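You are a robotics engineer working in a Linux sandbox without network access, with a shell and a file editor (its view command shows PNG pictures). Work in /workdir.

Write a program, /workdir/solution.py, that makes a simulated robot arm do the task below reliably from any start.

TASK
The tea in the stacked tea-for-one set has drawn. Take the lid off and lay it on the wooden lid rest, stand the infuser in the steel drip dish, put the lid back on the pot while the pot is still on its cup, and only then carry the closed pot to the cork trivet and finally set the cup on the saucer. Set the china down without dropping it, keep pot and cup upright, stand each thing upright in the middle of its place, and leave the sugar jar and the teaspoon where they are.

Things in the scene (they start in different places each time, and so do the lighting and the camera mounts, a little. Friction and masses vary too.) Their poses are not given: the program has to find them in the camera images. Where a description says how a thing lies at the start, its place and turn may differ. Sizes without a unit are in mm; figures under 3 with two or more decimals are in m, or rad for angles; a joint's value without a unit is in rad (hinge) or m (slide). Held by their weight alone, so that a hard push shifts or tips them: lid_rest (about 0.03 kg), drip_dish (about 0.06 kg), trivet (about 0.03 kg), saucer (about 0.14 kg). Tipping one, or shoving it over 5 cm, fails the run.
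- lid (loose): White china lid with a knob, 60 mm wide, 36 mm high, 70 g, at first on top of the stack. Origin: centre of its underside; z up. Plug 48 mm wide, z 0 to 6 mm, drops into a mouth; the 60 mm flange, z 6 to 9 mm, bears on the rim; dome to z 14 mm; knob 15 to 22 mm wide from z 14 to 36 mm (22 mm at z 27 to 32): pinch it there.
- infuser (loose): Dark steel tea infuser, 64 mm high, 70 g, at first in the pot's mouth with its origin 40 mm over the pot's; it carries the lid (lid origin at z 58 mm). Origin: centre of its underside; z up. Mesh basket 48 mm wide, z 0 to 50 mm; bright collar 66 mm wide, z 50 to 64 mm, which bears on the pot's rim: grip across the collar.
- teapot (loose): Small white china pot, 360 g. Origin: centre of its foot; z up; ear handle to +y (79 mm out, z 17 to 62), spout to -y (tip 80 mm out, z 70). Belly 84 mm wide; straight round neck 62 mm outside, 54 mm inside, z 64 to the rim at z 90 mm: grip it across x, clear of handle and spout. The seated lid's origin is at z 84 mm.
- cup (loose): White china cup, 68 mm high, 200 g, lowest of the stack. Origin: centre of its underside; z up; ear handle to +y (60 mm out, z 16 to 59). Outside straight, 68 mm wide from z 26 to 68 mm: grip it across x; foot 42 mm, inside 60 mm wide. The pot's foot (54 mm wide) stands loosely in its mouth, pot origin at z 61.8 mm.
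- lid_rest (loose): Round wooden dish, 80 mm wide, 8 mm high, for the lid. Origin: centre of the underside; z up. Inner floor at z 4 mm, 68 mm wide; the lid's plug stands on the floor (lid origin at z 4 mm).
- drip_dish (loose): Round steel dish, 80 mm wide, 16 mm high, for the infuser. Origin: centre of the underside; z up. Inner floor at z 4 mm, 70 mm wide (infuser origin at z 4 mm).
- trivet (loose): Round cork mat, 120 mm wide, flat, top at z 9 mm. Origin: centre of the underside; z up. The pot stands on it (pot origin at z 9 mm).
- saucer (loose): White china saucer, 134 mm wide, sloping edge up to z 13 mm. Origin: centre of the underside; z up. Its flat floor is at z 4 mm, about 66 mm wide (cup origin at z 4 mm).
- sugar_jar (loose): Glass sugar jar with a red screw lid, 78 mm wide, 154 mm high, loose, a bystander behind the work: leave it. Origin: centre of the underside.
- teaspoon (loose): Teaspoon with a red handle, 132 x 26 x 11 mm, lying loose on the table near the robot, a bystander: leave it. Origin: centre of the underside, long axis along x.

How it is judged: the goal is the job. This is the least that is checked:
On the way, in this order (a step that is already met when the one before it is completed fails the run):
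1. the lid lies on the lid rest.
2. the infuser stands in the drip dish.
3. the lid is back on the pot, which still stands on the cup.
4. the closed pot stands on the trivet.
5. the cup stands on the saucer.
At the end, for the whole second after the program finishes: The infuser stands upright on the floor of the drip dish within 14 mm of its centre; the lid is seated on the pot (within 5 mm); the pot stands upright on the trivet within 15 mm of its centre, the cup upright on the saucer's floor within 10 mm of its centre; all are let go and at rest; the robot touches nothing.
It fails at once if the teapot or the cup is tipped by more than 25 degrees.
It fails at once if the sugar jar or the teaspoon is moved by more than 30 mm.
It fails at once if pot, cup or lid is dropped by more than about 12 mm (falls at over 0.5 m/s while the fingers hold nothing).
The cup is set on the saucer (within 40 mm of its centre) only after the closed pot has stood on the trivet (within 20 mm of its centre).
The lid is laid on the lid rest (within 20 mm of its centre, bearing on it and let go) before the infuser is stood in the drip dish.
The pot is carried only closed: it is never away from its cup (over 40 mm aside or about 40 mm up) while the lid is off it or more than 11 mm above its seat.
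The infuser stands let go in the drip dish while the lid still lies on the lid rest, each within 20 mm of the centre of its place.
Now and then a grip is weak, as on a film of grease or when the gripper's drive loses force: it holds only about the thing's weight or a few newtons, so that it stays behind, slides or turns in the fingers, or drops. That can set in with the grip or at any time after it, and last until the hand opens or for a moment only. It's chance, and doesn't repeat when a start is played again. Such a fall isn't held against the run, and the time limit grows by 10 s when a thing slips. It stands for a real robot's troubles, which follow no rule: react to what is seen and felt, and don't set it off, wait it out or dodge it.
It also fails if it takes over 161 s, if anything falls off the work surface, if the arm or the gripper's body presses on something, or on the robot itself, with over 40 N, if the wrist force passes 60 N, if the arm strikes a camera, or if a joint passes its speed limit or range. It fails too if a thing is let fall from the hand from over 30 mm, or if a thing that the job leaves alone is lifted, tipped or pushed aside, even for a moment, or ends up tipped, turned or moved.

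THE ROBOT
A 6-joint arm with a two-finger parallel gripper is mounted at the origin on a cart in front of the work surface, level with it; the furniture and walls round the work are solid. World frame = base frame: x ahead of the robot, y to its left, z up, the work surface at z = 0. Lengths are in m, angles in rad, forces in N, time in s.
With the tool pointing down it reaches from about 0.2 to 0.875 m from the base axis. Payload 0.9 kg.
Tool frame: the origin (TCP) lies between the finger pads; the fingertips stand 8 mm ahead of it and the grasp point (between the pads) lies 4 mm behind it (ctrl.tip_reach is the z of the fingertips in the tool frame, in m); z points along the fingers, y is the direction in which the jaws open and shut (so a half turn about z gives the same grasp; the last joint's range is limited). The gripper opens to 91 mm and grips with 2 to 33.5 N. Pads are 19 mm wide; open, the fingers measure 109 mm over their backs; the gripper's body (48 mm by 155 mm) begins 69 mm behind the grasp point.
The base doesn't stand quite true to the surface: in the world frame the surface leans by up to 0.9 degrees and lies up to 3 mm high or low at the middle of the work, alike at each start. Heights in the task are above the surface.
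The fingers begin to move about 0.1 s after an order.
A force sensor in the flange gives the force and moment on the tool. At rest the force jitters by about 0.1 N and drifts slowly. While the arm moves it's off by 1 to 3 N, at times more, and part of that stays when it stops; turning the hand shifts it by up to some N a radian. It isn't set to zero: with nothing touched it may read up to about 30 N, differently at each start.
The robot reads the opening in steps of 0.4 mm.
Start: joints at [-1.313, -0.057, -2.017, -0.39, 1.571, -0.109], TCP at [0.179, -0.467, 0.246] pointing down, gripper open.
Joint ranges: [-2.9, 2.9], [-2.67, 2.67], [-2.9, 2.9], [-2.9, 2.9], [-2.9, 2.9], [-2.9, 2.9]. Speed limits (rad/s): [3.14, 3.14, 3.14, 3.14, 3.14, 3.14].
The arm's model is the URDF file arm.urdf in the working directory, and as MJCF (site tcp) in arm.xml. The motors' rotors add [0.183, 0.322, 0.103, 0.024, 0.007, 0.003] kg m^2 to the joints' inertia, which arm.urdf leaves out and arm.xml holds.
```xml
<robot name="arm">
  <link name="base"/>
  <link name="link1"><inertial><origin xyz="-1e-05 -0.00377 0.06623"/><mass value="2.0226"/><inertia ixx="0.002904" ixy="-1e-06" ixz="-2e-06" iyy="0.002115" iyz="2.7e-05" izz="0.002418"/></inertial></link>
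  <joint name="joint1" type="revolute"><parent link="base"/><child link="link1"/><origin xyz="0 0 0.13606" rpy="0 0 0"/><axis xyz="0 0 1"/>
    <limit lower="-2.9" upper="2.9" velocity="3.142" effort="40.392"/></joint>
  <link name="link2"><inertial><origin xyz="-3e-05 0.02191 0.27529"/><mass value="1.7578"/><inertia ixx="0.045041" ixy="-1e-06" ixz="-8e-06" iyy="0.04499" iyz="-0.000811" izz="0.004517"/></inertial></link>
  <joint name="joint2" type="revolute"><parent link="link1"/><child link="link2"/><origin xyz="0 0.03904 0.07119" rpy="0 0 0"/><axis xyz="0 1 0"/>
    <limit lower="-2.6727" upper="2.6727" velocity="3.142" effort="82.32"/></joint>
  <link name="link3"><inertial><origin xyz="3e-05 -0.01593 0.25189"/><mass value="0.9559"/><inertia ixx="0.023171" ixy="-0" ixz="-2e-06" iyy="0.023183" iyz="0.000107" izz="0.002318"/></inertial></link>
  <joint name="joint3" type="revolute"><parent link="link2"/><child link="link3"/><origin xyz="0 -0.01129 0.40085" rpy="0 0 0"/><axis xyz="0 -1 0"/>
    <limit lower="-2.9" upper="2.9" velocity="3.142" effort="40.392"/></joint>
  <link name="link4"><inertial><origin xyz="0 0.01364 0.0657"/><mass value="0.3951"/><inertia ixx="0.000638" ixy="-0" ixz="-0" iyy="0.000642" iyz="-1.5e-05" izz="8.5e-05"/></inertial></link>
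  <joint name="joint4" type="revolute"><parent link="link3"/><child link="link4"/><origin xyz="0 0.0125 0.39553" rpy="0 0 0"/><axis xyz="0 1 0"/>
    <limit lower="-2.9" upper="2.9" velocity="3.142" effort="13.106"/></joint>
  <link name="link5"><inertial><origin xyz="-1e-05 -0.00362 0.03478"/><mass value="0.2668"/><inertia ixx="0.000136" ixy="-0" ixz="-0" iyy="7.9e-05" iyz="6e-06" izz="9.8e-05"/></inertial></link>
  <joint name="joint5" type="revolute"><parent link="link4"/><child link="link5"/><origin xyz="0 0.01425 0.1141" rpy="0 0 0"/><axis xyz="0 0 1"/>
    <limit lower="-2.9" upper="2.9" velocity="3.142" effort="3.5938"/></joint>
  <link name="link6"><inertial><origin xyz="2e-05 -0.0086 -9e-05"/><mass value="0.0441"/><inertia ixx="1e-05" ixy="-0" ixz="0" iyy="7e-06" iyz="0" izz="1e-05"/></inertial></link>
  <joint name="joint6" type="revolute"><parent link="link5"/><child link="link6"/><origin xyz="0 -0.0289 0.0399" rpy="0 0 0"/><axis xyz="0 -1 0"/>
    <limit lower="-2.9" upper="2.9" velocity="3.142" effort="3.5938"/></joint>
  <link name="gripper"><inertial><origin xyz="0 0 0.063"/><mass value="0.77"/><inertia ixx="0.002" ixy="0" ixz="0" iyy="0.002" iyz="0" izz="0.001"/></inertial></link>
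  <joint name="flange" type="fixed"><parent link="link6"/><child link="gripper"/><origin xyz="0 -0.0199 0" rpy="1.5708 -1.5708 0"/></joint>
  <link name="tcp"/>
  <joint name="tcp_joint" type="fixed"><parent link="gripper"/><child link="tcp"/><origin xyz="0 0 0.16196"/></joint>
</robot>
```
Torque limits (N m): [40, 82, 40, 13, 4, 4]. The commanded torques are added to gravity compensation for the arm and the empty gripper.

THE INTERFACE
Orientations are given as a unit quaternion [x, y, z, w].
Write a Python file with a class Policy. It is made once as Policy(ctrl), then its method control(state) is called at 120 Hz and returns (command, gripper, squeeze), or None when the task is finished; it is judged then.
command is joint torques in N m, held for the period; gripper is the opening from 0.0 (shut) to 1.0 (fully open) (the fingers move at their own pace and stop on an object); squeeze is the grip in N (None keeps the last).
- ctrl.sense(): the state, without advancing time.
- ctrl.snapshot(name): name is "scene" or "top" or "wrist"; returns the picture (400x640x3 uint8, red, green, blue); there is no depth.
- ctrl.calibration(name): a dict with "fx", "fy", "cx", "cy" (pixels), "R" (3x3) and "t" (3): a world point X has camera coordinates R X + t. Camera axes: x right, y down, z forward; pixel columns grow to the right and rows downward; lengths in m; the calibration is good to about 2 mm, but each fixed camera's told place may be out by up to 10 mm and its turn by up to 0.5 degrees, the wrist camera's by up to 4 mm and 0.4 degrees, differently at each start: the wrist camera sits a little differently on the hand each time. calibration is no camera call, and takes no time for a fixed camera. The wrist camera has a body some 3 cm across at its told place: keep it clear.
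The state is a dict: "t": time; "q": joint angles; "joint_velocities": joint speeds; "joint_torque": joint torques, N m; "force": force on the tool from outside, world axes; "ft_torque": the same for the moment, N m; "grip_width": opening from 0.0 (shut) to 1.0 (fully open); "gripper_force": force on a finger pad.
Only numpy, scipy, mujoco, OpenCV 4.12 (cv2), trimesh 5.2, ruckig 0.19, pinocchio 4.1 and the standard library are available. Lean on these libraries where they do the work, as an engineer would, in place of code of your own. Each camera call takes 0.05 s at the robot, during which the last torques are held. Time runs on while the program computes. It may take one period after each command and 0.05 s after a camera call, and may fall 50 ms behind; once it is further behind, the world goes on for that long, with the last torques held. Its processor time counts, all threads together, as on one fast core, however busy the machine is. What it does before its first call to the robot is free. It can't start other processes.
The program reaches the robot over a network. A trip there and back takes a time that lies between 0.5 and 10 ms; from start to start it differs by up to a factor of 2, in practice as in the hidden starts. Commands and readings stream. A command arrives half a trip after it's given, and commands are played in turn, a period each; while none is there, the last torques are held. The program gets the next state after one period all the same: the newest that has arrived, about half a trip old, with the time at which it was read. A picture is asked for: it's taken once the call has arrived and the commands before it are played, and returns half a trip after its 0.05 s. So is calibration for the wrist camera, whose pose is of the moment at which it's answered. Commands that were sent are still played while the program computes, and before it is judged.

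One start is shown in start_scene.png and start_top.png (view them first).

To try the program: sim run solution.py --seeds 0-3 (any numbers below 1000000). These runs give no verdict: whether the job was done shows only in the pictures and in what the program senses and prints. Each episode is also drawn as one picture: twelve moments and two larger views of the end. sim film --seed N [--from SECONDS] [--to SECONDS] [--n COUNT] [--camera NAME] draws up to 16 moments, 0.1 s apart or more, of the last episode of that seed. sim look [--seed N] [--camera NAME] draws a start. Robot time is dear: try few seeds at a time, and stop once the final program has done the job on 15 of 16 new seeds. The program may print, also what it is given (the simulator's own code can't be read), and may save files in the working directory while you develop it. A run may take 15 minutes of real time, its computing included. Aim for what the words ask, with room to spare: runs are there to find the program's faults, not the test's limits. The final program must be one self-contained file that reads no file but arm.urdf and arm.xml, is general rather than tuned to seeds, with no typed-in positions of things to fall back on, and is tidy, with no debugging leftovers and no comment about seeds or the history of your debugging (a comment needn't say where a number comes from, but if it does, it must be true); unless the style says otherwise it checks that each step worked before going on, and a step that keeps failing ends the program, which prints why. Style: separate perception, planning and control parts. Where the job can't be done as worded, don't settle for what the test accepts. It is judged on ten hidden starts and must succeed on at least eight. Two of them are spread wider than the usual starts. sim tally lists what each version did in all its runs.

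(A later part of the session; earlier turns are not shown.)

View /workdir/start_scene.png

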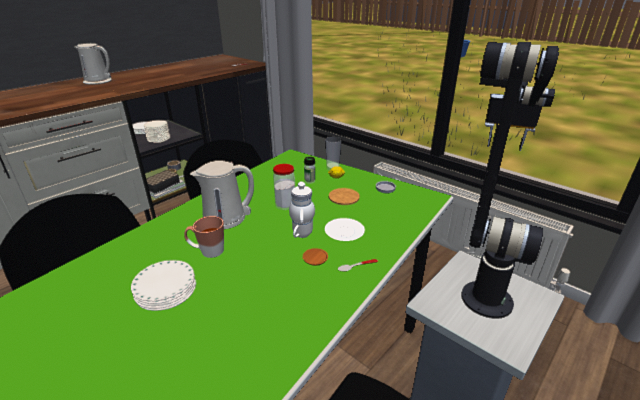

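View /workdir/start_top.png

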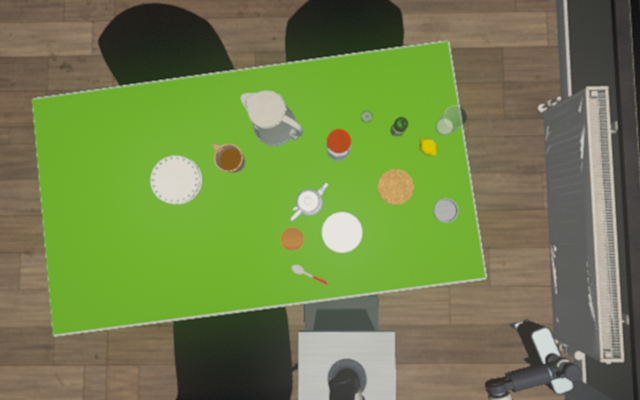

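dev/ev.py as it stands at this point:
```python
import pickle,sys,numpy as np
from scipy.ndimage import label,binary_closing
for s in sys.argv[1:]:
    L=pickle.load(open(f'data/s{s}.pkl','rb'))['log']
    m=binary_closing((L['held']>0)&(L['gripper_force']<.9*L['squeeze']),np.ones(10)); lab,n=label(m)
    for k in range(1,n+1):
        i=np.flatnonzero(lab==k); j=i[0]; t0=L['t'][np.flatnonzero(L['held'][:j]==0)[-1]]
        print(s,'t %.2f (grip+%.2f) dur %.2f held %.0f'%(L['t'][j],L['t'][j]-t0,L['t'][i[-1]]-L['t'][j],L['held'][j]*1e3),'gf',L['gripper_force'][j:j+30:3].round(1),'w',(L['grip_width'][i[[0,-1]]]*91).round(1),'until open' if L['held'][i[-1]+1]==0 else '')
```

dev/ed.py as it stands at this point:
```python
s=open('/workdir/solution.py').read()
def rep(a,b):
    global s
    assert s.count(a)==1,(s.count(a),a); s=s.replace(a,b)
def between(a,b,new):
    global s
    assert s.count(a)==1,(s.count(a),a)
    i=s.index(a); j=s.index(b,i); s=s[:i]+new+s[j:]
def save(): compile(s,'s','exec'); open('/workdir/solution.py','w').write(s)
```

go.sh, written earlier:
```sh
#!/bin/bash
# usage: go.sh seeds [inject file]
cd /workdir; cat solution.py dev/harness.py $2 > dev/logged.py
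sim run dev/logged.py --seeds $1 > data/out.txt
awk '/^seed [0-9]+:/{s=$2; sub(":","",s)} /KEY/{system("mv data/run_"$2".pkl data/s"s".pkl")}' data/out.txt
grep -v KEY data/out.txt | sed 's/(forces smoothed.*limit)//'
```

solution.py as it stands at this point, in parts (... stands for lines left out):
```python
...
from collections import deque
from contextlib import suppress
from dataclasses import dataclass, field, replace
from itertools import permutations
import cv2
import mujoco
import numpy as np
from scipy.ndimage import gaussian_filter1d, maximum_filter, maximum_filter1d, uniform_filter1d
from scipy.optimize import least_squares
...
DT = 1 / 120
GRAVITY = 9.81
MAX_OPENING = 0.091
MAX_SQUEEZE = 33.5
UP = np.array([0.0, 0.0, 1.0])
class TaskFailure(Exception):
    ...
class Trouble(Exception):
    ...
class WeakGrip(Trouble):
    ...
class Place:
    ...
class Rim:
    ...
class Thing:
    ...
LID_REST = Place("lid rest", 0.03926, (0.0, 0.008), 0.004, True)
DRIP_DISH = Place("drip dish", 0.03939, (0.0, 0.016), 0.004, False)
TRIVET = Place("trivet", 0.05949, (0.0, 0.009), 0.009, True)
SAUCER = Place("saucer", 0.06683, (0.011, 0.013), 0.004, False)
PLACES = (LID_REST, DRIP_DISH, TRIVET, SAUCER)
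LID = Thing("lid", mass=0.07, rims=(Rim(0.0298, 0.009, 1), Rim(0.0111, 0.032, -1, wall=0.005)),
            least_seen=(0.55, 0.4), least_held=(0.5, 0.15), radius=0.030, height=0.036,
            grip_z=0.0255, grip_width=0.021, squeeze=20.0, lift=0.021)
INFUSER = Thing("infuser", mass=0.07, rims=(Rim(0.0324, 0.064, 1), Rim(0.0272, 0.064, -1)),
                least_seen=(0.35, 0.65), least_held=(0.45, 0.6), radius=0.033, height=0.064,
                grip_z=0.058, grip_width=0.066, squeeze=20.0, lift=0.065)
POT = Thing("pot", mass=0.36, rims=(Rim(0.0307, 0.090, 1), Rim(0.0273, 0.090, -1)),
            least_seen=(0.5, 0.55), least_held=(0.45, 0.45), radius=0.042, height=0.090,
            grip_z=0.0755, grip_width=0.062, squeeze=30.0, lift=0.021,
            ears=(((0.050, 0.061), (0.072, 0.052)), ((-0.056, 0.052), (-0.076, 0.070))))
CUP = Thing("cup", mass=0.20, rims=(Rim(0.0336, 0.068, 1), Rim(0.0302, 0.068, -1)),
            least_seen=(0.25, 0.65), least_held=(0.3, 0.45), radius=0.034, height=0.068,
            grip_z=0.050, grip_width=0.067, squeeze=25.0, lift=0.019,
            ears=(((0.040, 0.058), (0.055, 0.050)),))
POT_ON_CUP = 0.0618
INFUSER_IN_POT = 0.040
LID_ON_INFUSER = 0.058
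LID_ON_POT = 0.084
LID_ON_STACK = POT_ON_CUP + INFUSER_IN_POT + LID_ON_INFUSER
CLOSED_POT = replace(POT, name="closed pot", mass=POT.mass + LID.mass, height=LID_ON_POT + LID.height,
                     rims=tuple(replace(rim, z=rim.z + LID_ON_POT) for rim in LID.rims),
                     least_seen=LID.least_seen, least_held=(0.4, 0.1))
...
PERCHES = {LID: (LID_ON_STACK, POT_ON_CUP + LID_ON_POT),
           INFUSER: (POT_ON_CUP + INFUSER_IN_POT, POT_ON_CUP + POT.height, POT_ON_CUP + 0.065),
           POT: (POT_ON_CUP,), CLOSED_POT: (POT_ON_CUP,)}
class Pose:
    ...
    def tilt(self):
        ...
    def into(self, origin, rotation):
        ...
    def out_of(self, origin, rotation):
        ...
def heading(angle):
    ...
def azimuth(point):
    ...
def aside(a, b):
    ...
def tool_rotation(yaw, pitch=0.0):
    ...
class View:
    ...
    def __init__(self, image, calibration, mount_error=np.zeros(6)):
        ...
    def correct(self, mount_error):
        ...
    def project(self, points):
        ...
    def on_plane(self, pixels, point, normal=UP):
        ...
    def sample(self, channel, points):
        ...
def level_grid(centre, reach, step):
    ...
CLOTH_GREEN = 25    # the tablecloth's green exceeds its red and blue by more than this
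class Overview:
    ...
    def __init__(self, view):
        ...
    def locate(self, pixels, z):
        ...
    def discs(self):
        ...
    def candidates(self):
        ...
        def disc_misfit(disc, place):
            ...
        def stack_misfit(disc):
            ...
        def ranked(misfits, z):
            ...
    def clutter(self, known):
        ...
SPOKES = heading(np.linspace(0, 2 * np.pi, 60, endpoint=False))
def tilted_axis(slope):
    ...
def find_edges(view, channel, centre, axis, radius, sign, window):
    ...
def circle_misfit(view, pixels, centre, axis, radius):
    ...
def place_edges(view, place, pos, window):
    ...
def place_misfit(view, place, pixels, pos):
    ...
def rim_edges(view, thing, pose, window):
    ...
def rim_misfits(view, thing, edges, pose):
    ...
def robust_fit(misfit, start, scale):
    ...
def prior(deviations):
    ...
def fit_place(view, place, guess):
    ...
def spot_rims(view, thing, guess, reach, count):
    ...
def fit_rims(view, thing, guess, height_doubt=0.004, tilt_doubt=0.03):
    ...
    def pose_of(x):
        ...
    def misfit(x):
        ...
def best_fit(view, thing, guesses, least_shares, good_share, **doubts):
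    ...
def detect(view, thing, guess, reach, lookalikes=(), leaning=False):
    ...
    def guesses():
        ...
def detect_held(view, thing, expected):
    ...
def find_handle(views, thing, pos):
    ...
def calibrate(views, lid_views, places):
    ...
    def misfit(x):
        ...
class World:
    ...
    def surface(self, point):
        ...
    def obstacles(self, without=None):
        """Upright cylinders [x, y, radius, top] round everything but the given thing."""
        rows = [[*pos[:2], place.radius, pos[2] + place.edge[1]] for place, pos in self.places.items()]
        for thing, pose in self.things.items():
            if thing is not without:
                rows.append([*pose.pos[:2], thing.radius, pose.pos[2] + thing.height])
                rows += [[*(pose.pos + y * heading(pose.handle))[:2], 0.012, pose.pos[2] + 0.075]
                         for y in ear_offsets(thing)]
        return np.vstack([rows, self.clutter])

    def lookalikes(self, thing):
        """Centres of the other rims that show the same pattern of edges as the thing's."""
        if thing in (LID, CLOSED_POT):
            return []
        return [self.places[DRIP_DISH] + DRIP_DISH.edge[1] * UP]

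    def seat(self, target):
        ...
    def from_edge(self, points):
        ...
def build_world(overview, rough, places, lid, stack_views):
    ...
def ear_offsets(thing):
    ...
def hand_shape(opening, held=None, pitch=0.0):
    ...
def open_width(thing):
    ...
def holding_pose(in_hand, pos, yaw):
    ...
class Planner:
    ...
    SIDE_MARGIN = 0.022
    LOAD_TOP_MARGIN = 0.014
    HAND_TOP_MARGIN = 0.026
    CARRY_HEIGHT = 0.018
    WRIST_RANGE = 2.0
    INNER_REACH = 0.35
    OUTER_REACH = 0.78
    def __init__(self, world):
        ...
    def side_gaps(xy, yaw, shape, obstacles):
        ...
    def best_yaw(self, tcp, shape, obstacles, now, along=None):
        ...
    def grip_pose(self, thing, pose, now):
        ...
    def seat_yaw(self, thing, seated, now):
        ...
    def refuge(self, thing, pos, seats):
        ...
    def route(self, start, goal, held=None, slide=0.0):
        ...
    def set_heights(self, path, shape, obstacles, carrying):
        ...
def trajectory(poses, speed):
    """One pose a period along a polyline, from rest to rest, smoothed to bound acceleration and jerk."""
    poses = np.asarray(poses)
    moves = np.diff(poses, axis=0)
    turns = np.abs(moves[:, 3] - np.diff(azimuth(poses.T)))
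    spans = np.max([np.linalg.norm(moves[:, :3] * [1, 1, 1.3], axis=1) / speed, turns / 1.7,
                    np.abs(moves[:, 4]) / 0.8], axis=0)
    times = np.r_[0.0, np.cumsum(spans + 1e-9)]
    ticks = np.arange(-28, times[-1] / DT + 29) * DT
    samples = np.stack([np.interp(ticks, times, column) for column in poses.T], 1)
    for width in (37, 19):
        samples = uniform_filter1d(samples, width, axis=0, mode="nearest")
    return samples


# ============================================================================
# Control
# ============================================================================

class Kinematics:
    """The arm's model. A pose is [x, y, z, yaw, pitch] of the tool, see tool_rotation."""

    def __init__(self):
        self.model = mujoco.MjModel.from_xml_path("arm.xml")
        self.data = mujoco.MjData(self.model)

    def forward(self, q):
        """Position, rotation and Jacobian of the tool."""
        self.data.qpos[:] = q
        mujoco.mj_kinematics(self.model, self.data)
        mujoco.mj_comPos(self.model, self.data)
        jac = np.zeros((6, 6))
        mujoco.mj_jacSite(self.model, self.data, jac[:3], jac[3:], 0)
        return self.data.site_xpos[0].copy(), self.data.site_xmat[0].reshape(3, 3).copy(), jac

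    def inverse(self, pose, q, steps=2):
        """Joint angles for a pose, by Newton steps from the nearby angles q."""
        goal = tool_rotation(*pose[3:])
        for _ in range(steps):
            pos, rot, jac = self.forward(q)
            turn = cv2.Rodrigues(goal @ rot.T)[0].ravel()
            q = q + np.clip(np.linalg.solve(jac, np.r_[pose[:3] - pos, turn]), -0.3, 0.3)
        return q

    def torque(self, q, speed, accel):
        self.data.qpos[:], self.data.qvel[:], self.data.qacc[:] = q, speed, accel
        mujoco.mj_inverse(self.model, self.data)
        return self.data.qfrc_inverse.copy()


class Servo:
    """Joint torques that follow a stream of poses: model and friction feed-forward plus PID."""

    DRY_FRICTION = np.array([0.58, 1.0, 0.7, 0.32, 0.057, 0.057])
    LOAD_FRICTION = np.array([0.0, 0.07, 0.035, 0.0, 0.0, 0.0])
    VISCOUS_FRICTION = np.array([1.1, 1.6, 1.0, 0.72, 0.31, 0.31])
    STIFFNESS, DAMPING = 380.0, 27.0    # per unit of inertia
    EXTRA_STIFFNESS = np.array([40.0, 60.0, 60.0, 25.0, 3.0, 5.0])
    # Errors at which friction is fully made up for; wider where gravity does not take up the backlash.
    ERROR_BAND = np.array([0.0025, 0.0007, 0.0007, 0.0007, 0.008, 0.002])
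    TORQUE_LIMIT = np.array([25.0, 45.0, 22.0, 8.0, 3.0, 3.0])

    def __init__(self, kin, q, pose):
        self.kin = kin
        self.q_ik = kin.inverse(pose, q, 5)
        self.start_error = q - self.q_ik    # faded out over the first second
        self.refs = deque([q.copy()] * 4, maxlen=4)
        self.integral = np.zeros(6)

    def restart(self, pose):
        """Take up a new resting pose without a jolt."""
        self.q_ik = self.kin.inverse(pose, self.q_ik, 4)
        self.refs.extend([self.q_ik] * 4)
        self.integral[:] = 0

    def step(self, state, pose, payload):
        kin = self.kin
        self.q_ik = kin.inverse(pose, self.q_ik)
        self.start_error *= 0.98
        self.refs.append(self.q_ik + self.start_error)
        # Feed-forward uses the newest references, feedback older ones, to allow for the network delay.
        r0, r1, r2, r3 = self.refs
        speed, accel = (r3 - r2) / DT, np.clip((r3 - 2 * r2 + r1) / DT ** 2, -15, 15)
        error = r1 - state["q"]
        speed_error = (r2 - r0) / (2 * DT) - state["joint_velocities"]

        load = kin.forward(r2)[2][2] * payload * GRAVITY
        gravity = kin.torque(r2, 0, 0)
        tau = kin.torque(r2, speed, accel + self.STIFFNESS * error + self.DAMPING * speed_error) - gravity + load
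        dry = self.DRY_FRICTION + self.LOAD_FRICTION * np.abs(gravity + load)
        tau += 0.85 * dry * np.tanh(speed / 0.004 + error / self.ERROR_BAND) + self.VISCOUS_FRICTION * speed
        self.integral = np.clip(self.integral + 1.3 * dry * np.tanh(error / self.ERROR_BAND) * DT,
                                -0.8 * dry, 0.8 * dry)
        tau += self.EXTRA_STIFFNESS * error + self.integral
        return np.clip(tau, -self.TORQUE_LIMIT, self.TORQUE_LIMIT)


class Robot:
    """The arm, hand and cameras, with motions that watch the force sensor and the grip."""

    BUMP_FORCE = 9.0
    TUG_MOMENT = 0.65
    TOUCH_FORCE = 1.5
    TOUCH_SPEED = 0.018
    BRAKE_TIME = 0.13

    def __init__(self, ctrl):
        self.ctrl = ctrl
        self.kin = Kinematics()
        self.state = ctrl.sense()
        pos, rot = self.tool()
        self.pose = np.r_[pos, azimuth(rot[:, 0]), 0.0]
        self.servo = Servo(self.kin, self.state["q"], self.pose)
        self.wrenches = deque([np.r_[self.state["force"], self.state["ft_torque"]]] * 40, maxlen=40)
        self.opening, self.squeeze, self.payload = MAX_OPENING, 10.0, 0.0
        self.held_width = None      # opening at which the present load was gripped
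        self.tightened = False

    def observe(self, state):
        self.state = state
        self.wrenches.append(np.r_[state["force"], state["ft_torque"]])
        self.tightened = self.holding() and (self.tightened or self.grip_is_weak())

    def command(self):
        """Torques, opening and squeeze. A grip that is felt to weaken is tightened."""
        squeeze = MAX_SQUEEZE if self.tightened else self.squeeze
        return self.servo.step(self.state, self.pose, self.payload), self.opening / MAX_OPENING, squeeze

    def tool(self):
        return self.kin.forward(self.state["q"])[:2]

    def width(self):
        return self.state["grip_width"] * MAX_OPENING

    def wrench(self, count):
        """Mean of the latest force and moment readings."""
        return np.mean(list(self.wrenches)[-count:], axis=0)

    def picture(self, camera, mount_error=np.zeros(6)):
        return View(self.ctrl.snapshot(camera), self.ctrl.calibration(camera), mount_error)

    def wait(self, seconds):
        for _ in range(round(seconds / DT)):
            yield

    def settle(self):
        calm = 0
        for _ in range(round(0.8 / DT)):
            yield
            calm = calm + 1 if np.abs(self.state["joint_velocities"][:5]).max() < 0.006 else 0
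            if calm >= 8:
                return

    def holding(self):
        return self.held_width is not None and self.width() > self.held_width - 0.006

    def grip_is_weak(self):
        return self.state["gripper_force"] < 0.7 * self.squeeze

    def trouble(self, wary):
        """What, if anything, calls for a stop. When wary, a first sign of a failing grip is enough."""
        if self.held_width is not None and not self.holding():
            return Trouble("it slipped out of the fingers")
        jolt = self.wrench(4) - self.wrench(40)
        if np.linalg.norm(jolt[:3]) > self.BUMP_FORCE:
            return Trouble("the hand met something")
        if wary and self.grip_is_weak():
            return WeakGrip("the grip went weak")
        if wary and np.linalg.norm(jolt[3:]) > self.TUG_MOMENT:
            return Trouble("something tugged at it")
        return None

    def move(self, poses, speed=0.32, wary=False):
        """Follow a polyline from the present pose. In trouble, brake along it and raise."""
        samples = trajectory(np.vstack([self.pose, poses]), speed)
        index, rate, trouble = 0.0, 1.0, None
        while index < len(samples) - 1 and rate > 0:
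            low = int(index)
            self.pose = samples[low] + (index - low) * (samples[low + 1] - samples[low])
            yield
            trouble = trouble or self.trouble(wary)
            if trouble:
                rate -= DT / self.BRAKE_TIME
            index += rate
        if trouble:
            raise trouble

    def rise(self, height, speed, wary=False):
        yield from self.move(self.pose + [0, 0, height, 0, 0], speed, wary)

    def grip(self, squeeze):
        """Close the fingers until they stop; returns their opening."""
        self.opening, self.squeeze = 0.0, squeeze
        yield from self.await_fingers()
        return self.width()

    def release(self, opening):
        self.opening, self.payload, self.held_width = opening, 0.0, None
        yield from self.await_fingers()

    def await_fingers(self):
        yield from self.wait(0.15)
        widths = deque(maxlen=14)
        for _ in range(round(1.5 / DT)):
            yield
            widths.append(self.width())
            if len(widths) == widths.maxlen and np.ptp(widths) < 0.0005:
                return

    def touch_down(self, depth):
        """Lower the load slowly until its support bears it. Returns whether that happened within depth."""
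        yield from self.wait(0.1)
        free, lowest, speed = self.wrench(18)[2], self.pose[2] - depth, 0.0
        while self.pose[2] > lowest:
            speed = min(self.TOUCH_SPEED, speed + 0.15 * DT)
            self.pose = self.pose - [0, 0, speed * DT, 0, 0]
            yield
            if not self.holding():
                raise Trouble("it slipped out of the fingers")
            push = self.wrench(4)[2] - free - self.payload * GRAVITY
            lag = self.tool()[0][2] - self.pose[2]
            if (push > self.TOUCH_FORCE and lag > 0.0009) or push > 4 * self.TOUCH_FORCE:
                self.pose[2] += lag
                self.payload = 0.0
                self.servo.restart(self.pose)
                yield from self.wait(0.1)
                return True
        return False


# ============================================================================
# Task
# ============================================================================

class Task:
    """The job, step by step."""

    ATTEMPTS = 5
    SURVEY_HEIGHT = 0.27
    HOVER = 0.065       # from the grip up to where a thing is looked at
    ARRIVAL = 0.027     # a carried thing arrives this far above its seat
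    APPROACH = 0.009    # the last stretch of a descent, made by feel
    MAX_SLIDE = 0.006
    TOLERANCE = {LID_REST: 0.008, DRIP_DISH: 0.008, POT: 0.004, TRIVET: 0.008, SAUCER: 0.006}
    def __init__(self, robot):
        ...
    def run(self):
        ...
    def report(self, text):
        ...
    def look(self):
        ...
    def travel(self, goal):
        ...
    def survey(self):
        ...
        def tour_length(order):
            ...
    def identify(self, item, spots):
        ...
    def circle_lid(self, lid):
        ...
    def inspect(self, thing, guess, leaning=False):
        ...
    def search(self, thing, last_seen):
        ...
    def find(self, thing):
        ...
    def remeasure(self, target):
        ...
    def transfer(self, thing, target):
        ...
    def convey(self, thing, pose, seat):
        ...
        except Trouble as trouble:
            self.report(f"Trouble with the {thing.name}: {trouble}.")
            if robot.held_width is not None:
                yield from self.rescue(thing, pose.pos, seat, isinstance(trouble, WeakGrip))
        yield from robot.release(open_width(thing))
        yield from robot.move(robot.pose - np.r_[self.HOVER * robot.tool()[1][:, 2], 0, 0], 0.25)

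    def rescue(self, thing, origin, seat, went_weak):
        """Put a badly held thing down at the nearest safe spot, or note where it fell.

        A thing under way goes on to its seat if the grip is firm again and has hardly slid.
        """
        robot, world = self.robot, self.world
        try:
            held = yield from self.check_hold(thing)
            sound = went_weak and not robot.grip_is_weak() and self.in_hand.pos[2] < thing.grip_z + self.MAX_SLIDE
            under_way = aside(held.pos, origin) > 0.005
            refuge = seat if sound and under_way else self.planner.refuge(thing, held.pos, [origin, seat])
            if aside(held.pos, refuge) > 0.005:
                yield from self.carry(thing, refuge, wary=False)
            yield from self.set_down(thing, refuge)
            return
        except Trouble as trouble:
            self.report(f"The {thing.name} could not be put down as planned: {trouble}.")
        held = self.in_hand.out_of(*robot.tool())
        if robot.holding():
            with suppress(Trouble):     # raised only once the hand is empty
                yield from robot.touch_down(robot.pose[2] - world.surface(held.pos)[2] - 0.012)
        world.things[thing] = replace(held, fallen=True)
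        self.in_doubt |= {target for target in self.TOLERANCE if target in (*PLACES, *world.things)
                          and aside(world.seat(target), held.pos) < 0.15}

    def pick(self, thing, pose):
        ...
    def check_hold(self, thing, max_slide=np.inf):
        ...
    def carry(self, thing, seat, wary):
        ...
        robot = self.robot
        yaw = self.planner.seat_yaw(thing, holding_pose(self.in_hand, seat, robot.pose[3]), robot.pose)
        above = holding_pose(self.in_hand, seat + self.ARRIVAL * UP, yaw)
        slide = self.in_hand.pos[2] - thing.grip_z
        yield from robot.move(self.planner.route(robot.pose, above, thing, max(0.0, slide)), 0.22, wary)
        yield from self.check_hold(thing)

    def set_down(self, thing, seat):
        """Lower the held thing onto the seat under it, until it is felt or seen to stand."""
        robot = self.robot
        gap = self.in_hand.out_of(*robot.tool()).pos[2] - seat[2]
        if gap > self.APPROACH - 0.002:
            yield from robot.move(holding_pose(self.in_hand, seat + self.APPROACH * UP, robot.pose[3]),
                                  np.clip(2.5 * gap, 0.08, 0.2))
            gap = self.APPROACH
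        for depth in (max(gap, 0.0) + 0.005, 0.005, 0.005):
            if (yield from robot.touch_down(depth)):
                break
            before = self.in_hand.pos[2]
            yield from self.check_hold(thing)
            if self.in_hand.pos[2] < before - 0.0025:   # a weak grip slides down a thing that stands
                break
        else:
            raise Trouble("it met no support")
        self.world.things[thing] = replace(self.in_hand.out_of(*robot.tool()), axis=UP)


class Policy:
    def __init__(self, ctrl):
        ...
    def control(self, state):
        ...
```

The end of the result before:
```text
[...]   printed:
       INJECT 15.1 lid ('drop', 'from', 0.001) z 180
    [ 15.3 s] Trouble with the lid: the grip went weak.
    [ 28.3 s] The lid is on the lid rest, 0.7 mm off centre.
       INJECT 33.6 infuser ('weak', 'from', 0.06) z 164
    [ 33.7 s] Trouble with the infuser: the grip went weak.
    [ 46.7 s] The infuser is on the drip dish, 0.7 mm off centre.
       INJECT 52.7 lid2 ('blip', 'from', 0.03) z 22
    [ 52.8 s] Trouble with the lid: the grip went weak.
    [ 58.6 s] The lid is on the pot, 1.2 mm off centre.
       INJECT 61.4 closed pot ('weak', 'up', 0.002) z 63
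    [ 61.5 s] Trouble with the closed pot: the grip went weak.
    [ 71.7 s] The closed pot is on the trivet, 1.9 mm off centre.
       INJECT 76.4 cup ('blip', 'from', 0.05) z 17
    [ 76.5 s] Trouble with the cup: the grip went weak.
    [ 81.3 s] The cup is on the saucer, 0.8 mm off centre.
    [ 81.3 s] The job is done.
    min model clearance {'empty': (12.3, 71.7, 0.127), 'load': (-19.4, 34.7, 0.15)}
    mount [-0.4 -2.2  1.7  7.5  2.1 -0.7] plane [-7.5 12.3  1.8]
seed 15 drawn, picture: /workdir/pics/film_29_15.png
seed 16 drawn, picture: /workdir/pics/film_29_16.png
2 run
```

```bash
cd /workdir; python dev/show.py 14 67 77 a | awk '!s[$1]++' | cut -c1-140;  python dev/show.py 13 70.5 76 b | cut -c1-140; python dev/show.py 15 36 41 c | cut -c1-140; python dev/ev.py 13 14; python - <<'E'
import pickle,numpy as np
D=pickle.load(open('/workdir/data/s15.pkl','rb'));L=D['log']; S=[f[3] for f in D['fits'] if f[1]=='pot'][0]
i=np.flatnonzero((L['t']>36.8)&(L['t']<38.8))[::14]; print(np.c_[L['t'][i],np.linalg.norm(L['tcp'][i,:2]-S[:2],axis=1)*1e3,L['tcp'][i,2]*1e3,np.degrees(L['pose'][i,3]-np.arctan2(*(L['tcp'][i,:2]-S[:2]).T[::-1]))].round(1))
E
```

View /workdir/a.png

View /workdir/b.png

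```text
32 68.18 closed pot [567.2 -82.1  10.8] [-0.5 -0.6] tool [-5.7  0.2 92. ] [0.6 0.1] [91.7 78.3]
33 69.28 closed pot [624.3 -52.5  29.3] [2.8 5.5] tool [ 5.5  1.2 94.3] [-6.5 -0.9] [38.3 40. ]
34 71.08 closed pot [628.6 -41.   -0.2] [ 0.5 -0.5] tool [12.6  1.2 93.8] [-10.6  -0.8] [86.7 31.7]
35 71.69 closed pot [630.4 -38.8  -3.7] [ 0.2 -0.9] tool [12.6  1.2 93.8] [-10.6  -0.8] [86.7 31.7]
36 72.33 closed pot [632.  -35.9  -7.6] [-0.1 -1.5] tool [12.5  1.3 93.8] [-10.5  -0.8] [86.7 31.7]
31 70.96 closed pot [ 526.2 -308.2   38.9] [-0.4 -0.8] tool [-0.3 -1.  76. ] [0.5 0.7] [86.7 76.7]
32 72.81 closed pot [ 531.5 -314.5   12.9] [-3.2  3.2] tool [ 1.7 -2.6 75.5] [-3.3  1.3] [58.3 23.3]
32 72.81 closed pot [ 533.7 -318.    13.3] [-4.5  5.2] tool [ 5.8 -3.1 75.1] [-5.7  1.6] [46.7 30. ]
32 72.81 closed pot [ 526.4 -308.1   14.2] [-0.2 -0.7] tool [-6.2 -0.7 74.1] [1.4 0.2] [61.7 15. ]
32 72.81 closed pot [ 519.8 -310.4   -8.2] [3.9 0.9] tool [-7.3  6.3 96.4] [ 1.7 -4.1] [30. 10.]
32 72.81 closed pot [ 522.2 -315.2  -13.9] [1.2 1.9] tool [ -2.    6.2 102.2] [-0.3 -2.1] [13.3  8.3]
32 72.81 closed pot [ 502.4 -316.8   13.7] [15.8  2.2] tool [-8.6 24.7 74.5] [  5.6 -15.5] [38.3  5. ]
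32 72.81 closed pot [ 533.9 -315.1   11.3] [-5.4  5. ] tool [ 3.3 -4.5 77.1] [-6.   2.5] [50.  28.3]
32 72.81 closed pot [ 539.8 -316.8   11.4] [-8.8  5.8] tool [ 7.3 -9.1 77.1] [-8.2  5.2] [43.3  8.3]
32 72.81 closed pot [ 524.2 -290.3   12.4] [  0.4 -16.1] tool [-23.3  -6.3  75.6] [15.6  6.2] [15. 10.]
33 73.57 closed pot [ 534.3 -317.9   10. ] [-5.   5.5] tool [ 6.1 -3.7 73.2] [-6.2  2. ] [46.7 18.3]
33 73.57 closed pot [ 538.2 -320.     8.9] [-7.2  6.9] tool [ 9.7 -6.3 74.4] [-8.4  3.4] [43.3 20. ]
33 73.57 closed pot [ 525.1 -306.    11.7] [-0.5 -0.2] tool [-8.6 -0.4 71.3] [0.8 0.3] [63.3 30. ]
33 73.57 closed pot [ 520.5 -316.7   -5.8] [3.7 4.1] tool [-1.1  8.4 88.9] [-1.2 -5.3] [31.7  8.3]
33 73.57 closed pot [ 530.  -310.4  -20. ] [-3.2  2.2] tool [ -3.   -2.9 103.1] [-2.5  1.8] [33.3 10. ]
33 73.57 closed pot [ 507.7 -303.5   -4.8] [12.7  0.4] tool [-18.5  14.4  87.6] [  5.9 -11.9] [20.  11.7]
33 73.57 closed pot [ 530.7 -326.4    8.7] [-4.1 11.6] tool [12.3  3.2 74.6] [-11.4  -1.4] [43.3 10. ]
33 73.57 closed pot [ 544.8 -320.1    9.3] [-11.6   8.2] tool [ 12.5 -12.2  74.1] [-11.6   6.8] [35.  16.7]
33 73.57 closed pot [ 531.4 -288.6    1.6] [ -2.4 -13.2] tool [-21.8 -13.4  81.3] [11.7  7.6] [41.7 13.3]
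34 75.17 closed pot [ 524.7 -305.4   10.7] [-0.5 -0.4] tool [ -2.7   0.3 131.8] [0.  0.4] [91.7 85. ]
17 36.22 infuser [421.7 118.8 167. ] [-0.5 -0.5] tool [ 0.4 -0.7 57.6] [-0.3  0.6] [ 98.3 100. ]
18 37.08 infuser [381.1  53.9 164.5] [-0.6 -0.2] tool [ 0.3 -0.8 57.6] [-0.4  0.5] [100. 100.]
19 38.24 infuser [421.3 117.7 129.1] [-0.2  0.1] tool [ 0.2  0.  57.2] [-0.2 -0.1] [98.3 98.3]
13 t 19.28 (grip+4.48) dur 0.44 held 20 gf [9.8 0.  0.  0.  0.  0.  0.  0.  0.  0. ] w [20.5  0.4] until open
13 t 31.79 (grip+1.95) dur 0.07 held 65 gf [ 2.1  2.   2.  33.6 33.5 33.5 33.5 33.5 33.5 33.5] w [64.4 64.4] 
13 t 47.39 (grip+4.17) dur 0.24 held 20 gf [9.8 0.  0.  0.  0.  0.  0.  0.  0.  0. ] w [20.5 12.7] until open
13 t 71.44 (grip+3.25) dur 2.12 held 61 gf [1.6 2.  2.  2.  1.9 2.  2.  2.  2.  2. ] w [61.4 60.7] until open
13 t 82.54 (grip+1.83) dur 0.34 held 67 gf [10.5  0.   0.   0.   0.   0.   0.   0.   0.   0. ] w [66.6 44.7] until open
14 t 16.43 (grip+1.92) dur 0.26 held 20 gf [9.9 0.  0.  0.  0.  0.  0.  0.  0.  0. ] w [20.5 10.1] until open
14 t 28.96 (grip+1.94) dur 0.07 held 66 gf [ 1.9  2.   2.  33.9 33.5 33.5 33.5 33.5 33.5 33.5] w [67. 67.] 
14 t 43.88 (grip+1.92) dur 0.23 held 20 gf [10.  0.  0.  0.  0.  0.  0.  0.  0.  0.] w [20.5 14.9] until open
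14 t 67.79 (grip+2.09) dur 8.48 held 61 gf [2. 2. 2. 2. 2. 2. 2. 2. 2. 2.] w [60.7 58.8] until open
[[ 36.8  64.4 222.6 100. ]
 [ 36.9  80.3 222.1  97.4]
 [ 37.   78.9 222.2  98. ]
 [ 37.2  78.5 222.1  98.3]
 [ 37.3  77.1 221.7  98.2]
 [ 37.4  63.6 222.   99.5]
 [ 37.6  41.8 222.3 101.2]
 [ 37.7  18.3 219.5 106.3]
 [ 37.8   6.  210.  106.4]
 [ 37.9   2.1 197.8  91.9]
 [ 38.    2.5 188.4 102.2]
 [ 38.2   2.7 186.3  95.3]
 [ 38.3   2.7 186.3  95.9]
 [ 38.4   2.6 186.   92.6]
 [ 38.6   2.5 183.4  94.6]
 [ 38.7   2.4 178.3  98. ]
 [ 38.8   2.4 172.6  98.1]]
```

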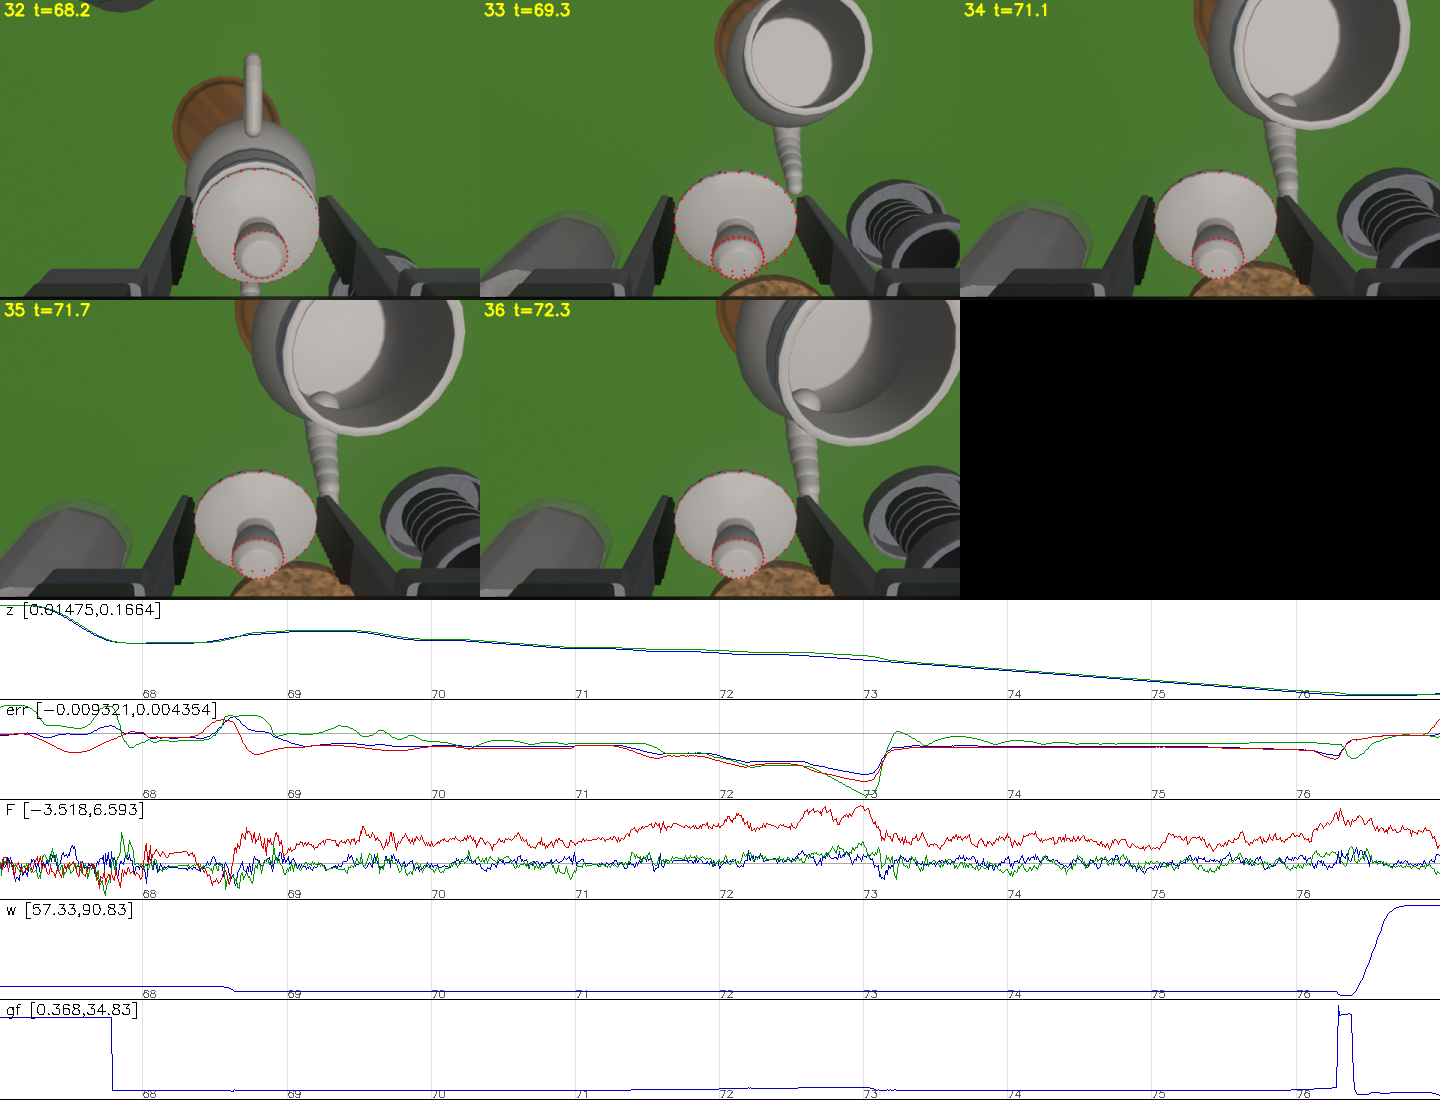

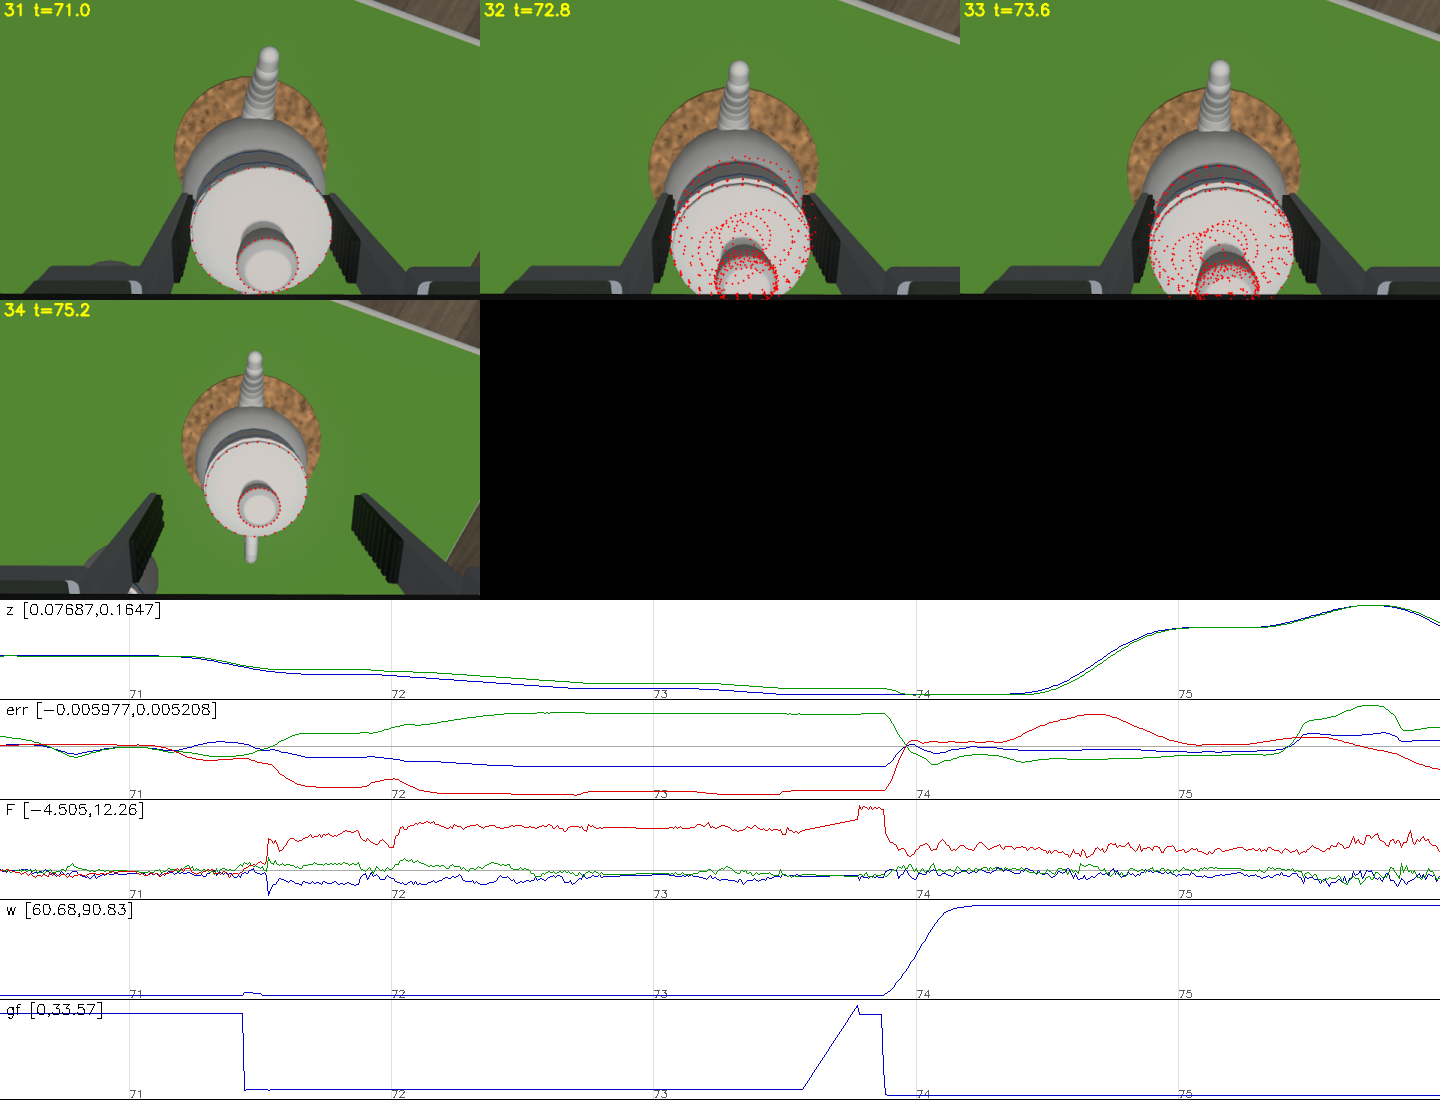

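```bash
cd /workdir; python - <<'E'
import sys; sys.path.insert(0,'dev'); from ed import *
between("    def rescue","            if aside(held.pos, refuge)",'''    def choose_refuge(self, thing, pos, origin, seat, went_weak):
        """Where to put down a badly held thing that is now at pos, on its way from origin to seat."""
        if aside(pos, origin) <= 0.005:
            return origin
        slid = self.in_hand.pos[2] > thing.grip_z + self.MAX_SLIDE
        if went_weak and not slid and not self.robot.grip_is_weak():
            return seat                     # the grip is sound again
        if slid and (ground := self.world.ground(thing, pos)) is not None:
            return ground                   # it would not bear being carried further
        return self.planner.refuge(thing, pos, [seat] if thing.lift > self.ARRIVAL else [origin, seat])

    def rescue(self, thing, origin, seat, went_weak):
        """Put a badly held thing down at the nearest safe spot, or note where it fell."""
        robot, world = self.robot, self.world
        try:
            held = yield from self.check_hold(thing)
            refuge = self.choose_refuge(thing, held.pos, origin, seat, went_weak)
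''')
rep("    def lookalikes(",'''    def ground(self, thing, pos):
        """The table straight under a thing, if at most a shallow dish is in the way; otherwise None."""
        table = self.surface(pos)
        obstacles = self.obstacles(thing)[len(self.places):]
        gaps = np.linalg.norm(obstacles[:, :2] - pos[:2], axis=1) - obstacles[:, 2]
        needed = np.where(obstacles[:, 3] > table[2] + thing.grip_z + 0.04, 0.085, thing.radius + 0.005)
        return table if (gaps > needed).all() else None

    def lookalikes(''')
rep("round everything but the given thing.","round everything but the given thing, the places first.")
rep("or push > 4 * self.TOUCH_FORCE:","or push > 4 * self.TOUCH_FORCE or lag > 0.004:")
rep("{LID_REST: 0.008, DRIP_DISH: 0.008, POT: 0.004, TRIVET: 0.008, SAUCER: 0.006}","{LID_REST: 0.005, DRIP_DISH: 0.006, POT: 0.004, TRIVET: 0.007, SAUCER: 0.005}")
rep('''            yield from self.set_down(thing, refuge)
            return
''','''            yield from self.set_down(thing, refuge, approach=0.016)
            return
''')
rep('''thing, seat):
        """Lower the held''','''thing, seat, approach=APPROACH):
        """Lower the held''')
rep("if gap > self.APPROACH - 0.002:","if gap > approach - 0.002:"); rep("seat + self.APPROACH * UP","seat + approach * UP"); rep("gap = self.APPROACH","gap = approach")
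save()
E
echo "PLANS=[{'infuser':('weak','from',.06),'closed pot':('weak','low',.03),'cup':('weak','from',.06)}]" > dev/planE.py; dev/go.sh 13-15 "dev/inj.py dev/planE.py"
```

```text
seed 13: ran (86.01 s, 1.1 s of it while the program computed)
  peaks : {'wrist_N': 6.15, 'joint_speed': 0.57}
  printed:
    [ 23.4 s] The lid is on the lid rest, 0.6 mm off centre.
       INJECT 29.6 infuser ('weak', 'from', 0.06) z 168
    [ 29.7 s] Trouble with the infuser: the grip went weak.
    [ 41.7 s] The infuser is on the drip dish, 0.3 mm off centre.
    [ 55.9 s] The lid is on the pot, 0.3 mm off centre.
       INJECT 61.7 closed pot ('weak', 'low', 0.03) z 30
    [ 67.6 s] The closed pot is on the trivet, 1.6 mm off centre.
       INJECT 73.5 cup ('weak', 'from', 0.06) z 27
    [ 73.7 s] Trouble with the cup: the grip went weak.
    [ 84.4 s] The cup is on the saucer, 0.6 mm off centre.
    [ 84.4 s] The job is done.
    min model clearance {'empty': (12.3, 67.7, 0.13), 'load': (8.1, 59.4, 0.077)}
    mount [-2.7 -1.6 -1.8 -5.8 -0.8 -5.2] plane [ 0.9  2.6 -0.6]
seed 14: ran (90.63 s, 0.99 s of it while the program computed)
  peaks : {'wrist_N': 5.07, 'joint_speed': 0.56}
  printed:
    [ 21.2 s] The lid is on the lid rest, 0.5 mm off centre.
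       INJECT 26.3 infuser ('weak', 'from', 0.06) z 167
    [ 26.5 s] Trouble with the infuser: the grip went weak.
    [ 33.4 s] Trouble with the infuser: the grip went weak.
    [ 43.0 s] The infuser is on the drip dish, 0.3 mm off centre.
    [ 54.1 s] The lid is on the pot, 0.6 mm off centre.
       INJECT 58.9 closed pot ('weak', 'low', 0.03) z 30
    [ 59.0 s] Trouble with the closed pot: the grip went weak.
    [ 70.6 s] The closed pot is on the trivet, 0.9 mm off centre.
       INJECT 76.7 cup ('weak', 'from', 0.06) z 24
    [ 76.8 s] Trouble with the cup: the grip went weak.
    [ 89.1 s] The cup is on the saucer, 0.5 mm off centre.
    [ 89.1 s] The job is done.
    min model clearance {'empty': (13.9, 63.1, 0.128), 'load': (3.8, 81.5, 0.01)}
    mount [-2.1 -1.9 -2.9  0.1  4.1 -0.5] plane [-1.6  7.4  4.2]
seed 15: ran (86.17 s, 0.71 s of it while the program computed)
  peaks : {'wrist_N': 6.15, 'joint_speed': 0.59}
  printed:
    [ 22.8 s] The lid is on the lid rest, 0.7 mm off centre.
       INJECT 29.1 infuser ('weak', 'from', 0.06) z 165
    [ 29.2 s] Trouble with the infuser: the grip went weak.
    [ 42.1 s] The infuser is on the drip dish, 0.8 mm off centre.
    [ 56.9 s] The lid is on the pot, 0.4 mm off centre.
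       INJECT 62.7 closed pot ('weak', 'low', 0.03) z 30
    [ 69.7 s] The closed pot is on the trivet, 2.5 mm off centre.
       INJECT 74.1 cup ('weak', 'from', 0.06) z 18
    [ 74.3 s] Trouble with the cup: the grip went weak.
    [ 84.6 s] The cup is on the saucer, 0.3 mm off centre.
    [ 84.6 s] The job is done.
    min model clearance {'empty': (-1.5, 46.2, 0.24), 'load': (-1.2, 49.9, 0.24)}
    mount [ 2.7 -0.   1.6  5.9  3.2  0.7] plane [-3.6  7.8 -0.7]
seed 13 drawn, picture: /workdir/pics/film_32_13.png
seed 14 drawn, picture: /workdir/pics/film_32_14.png
seed 15 drawn, picture: /workdir/pics/film_32_15.png
3 run
```

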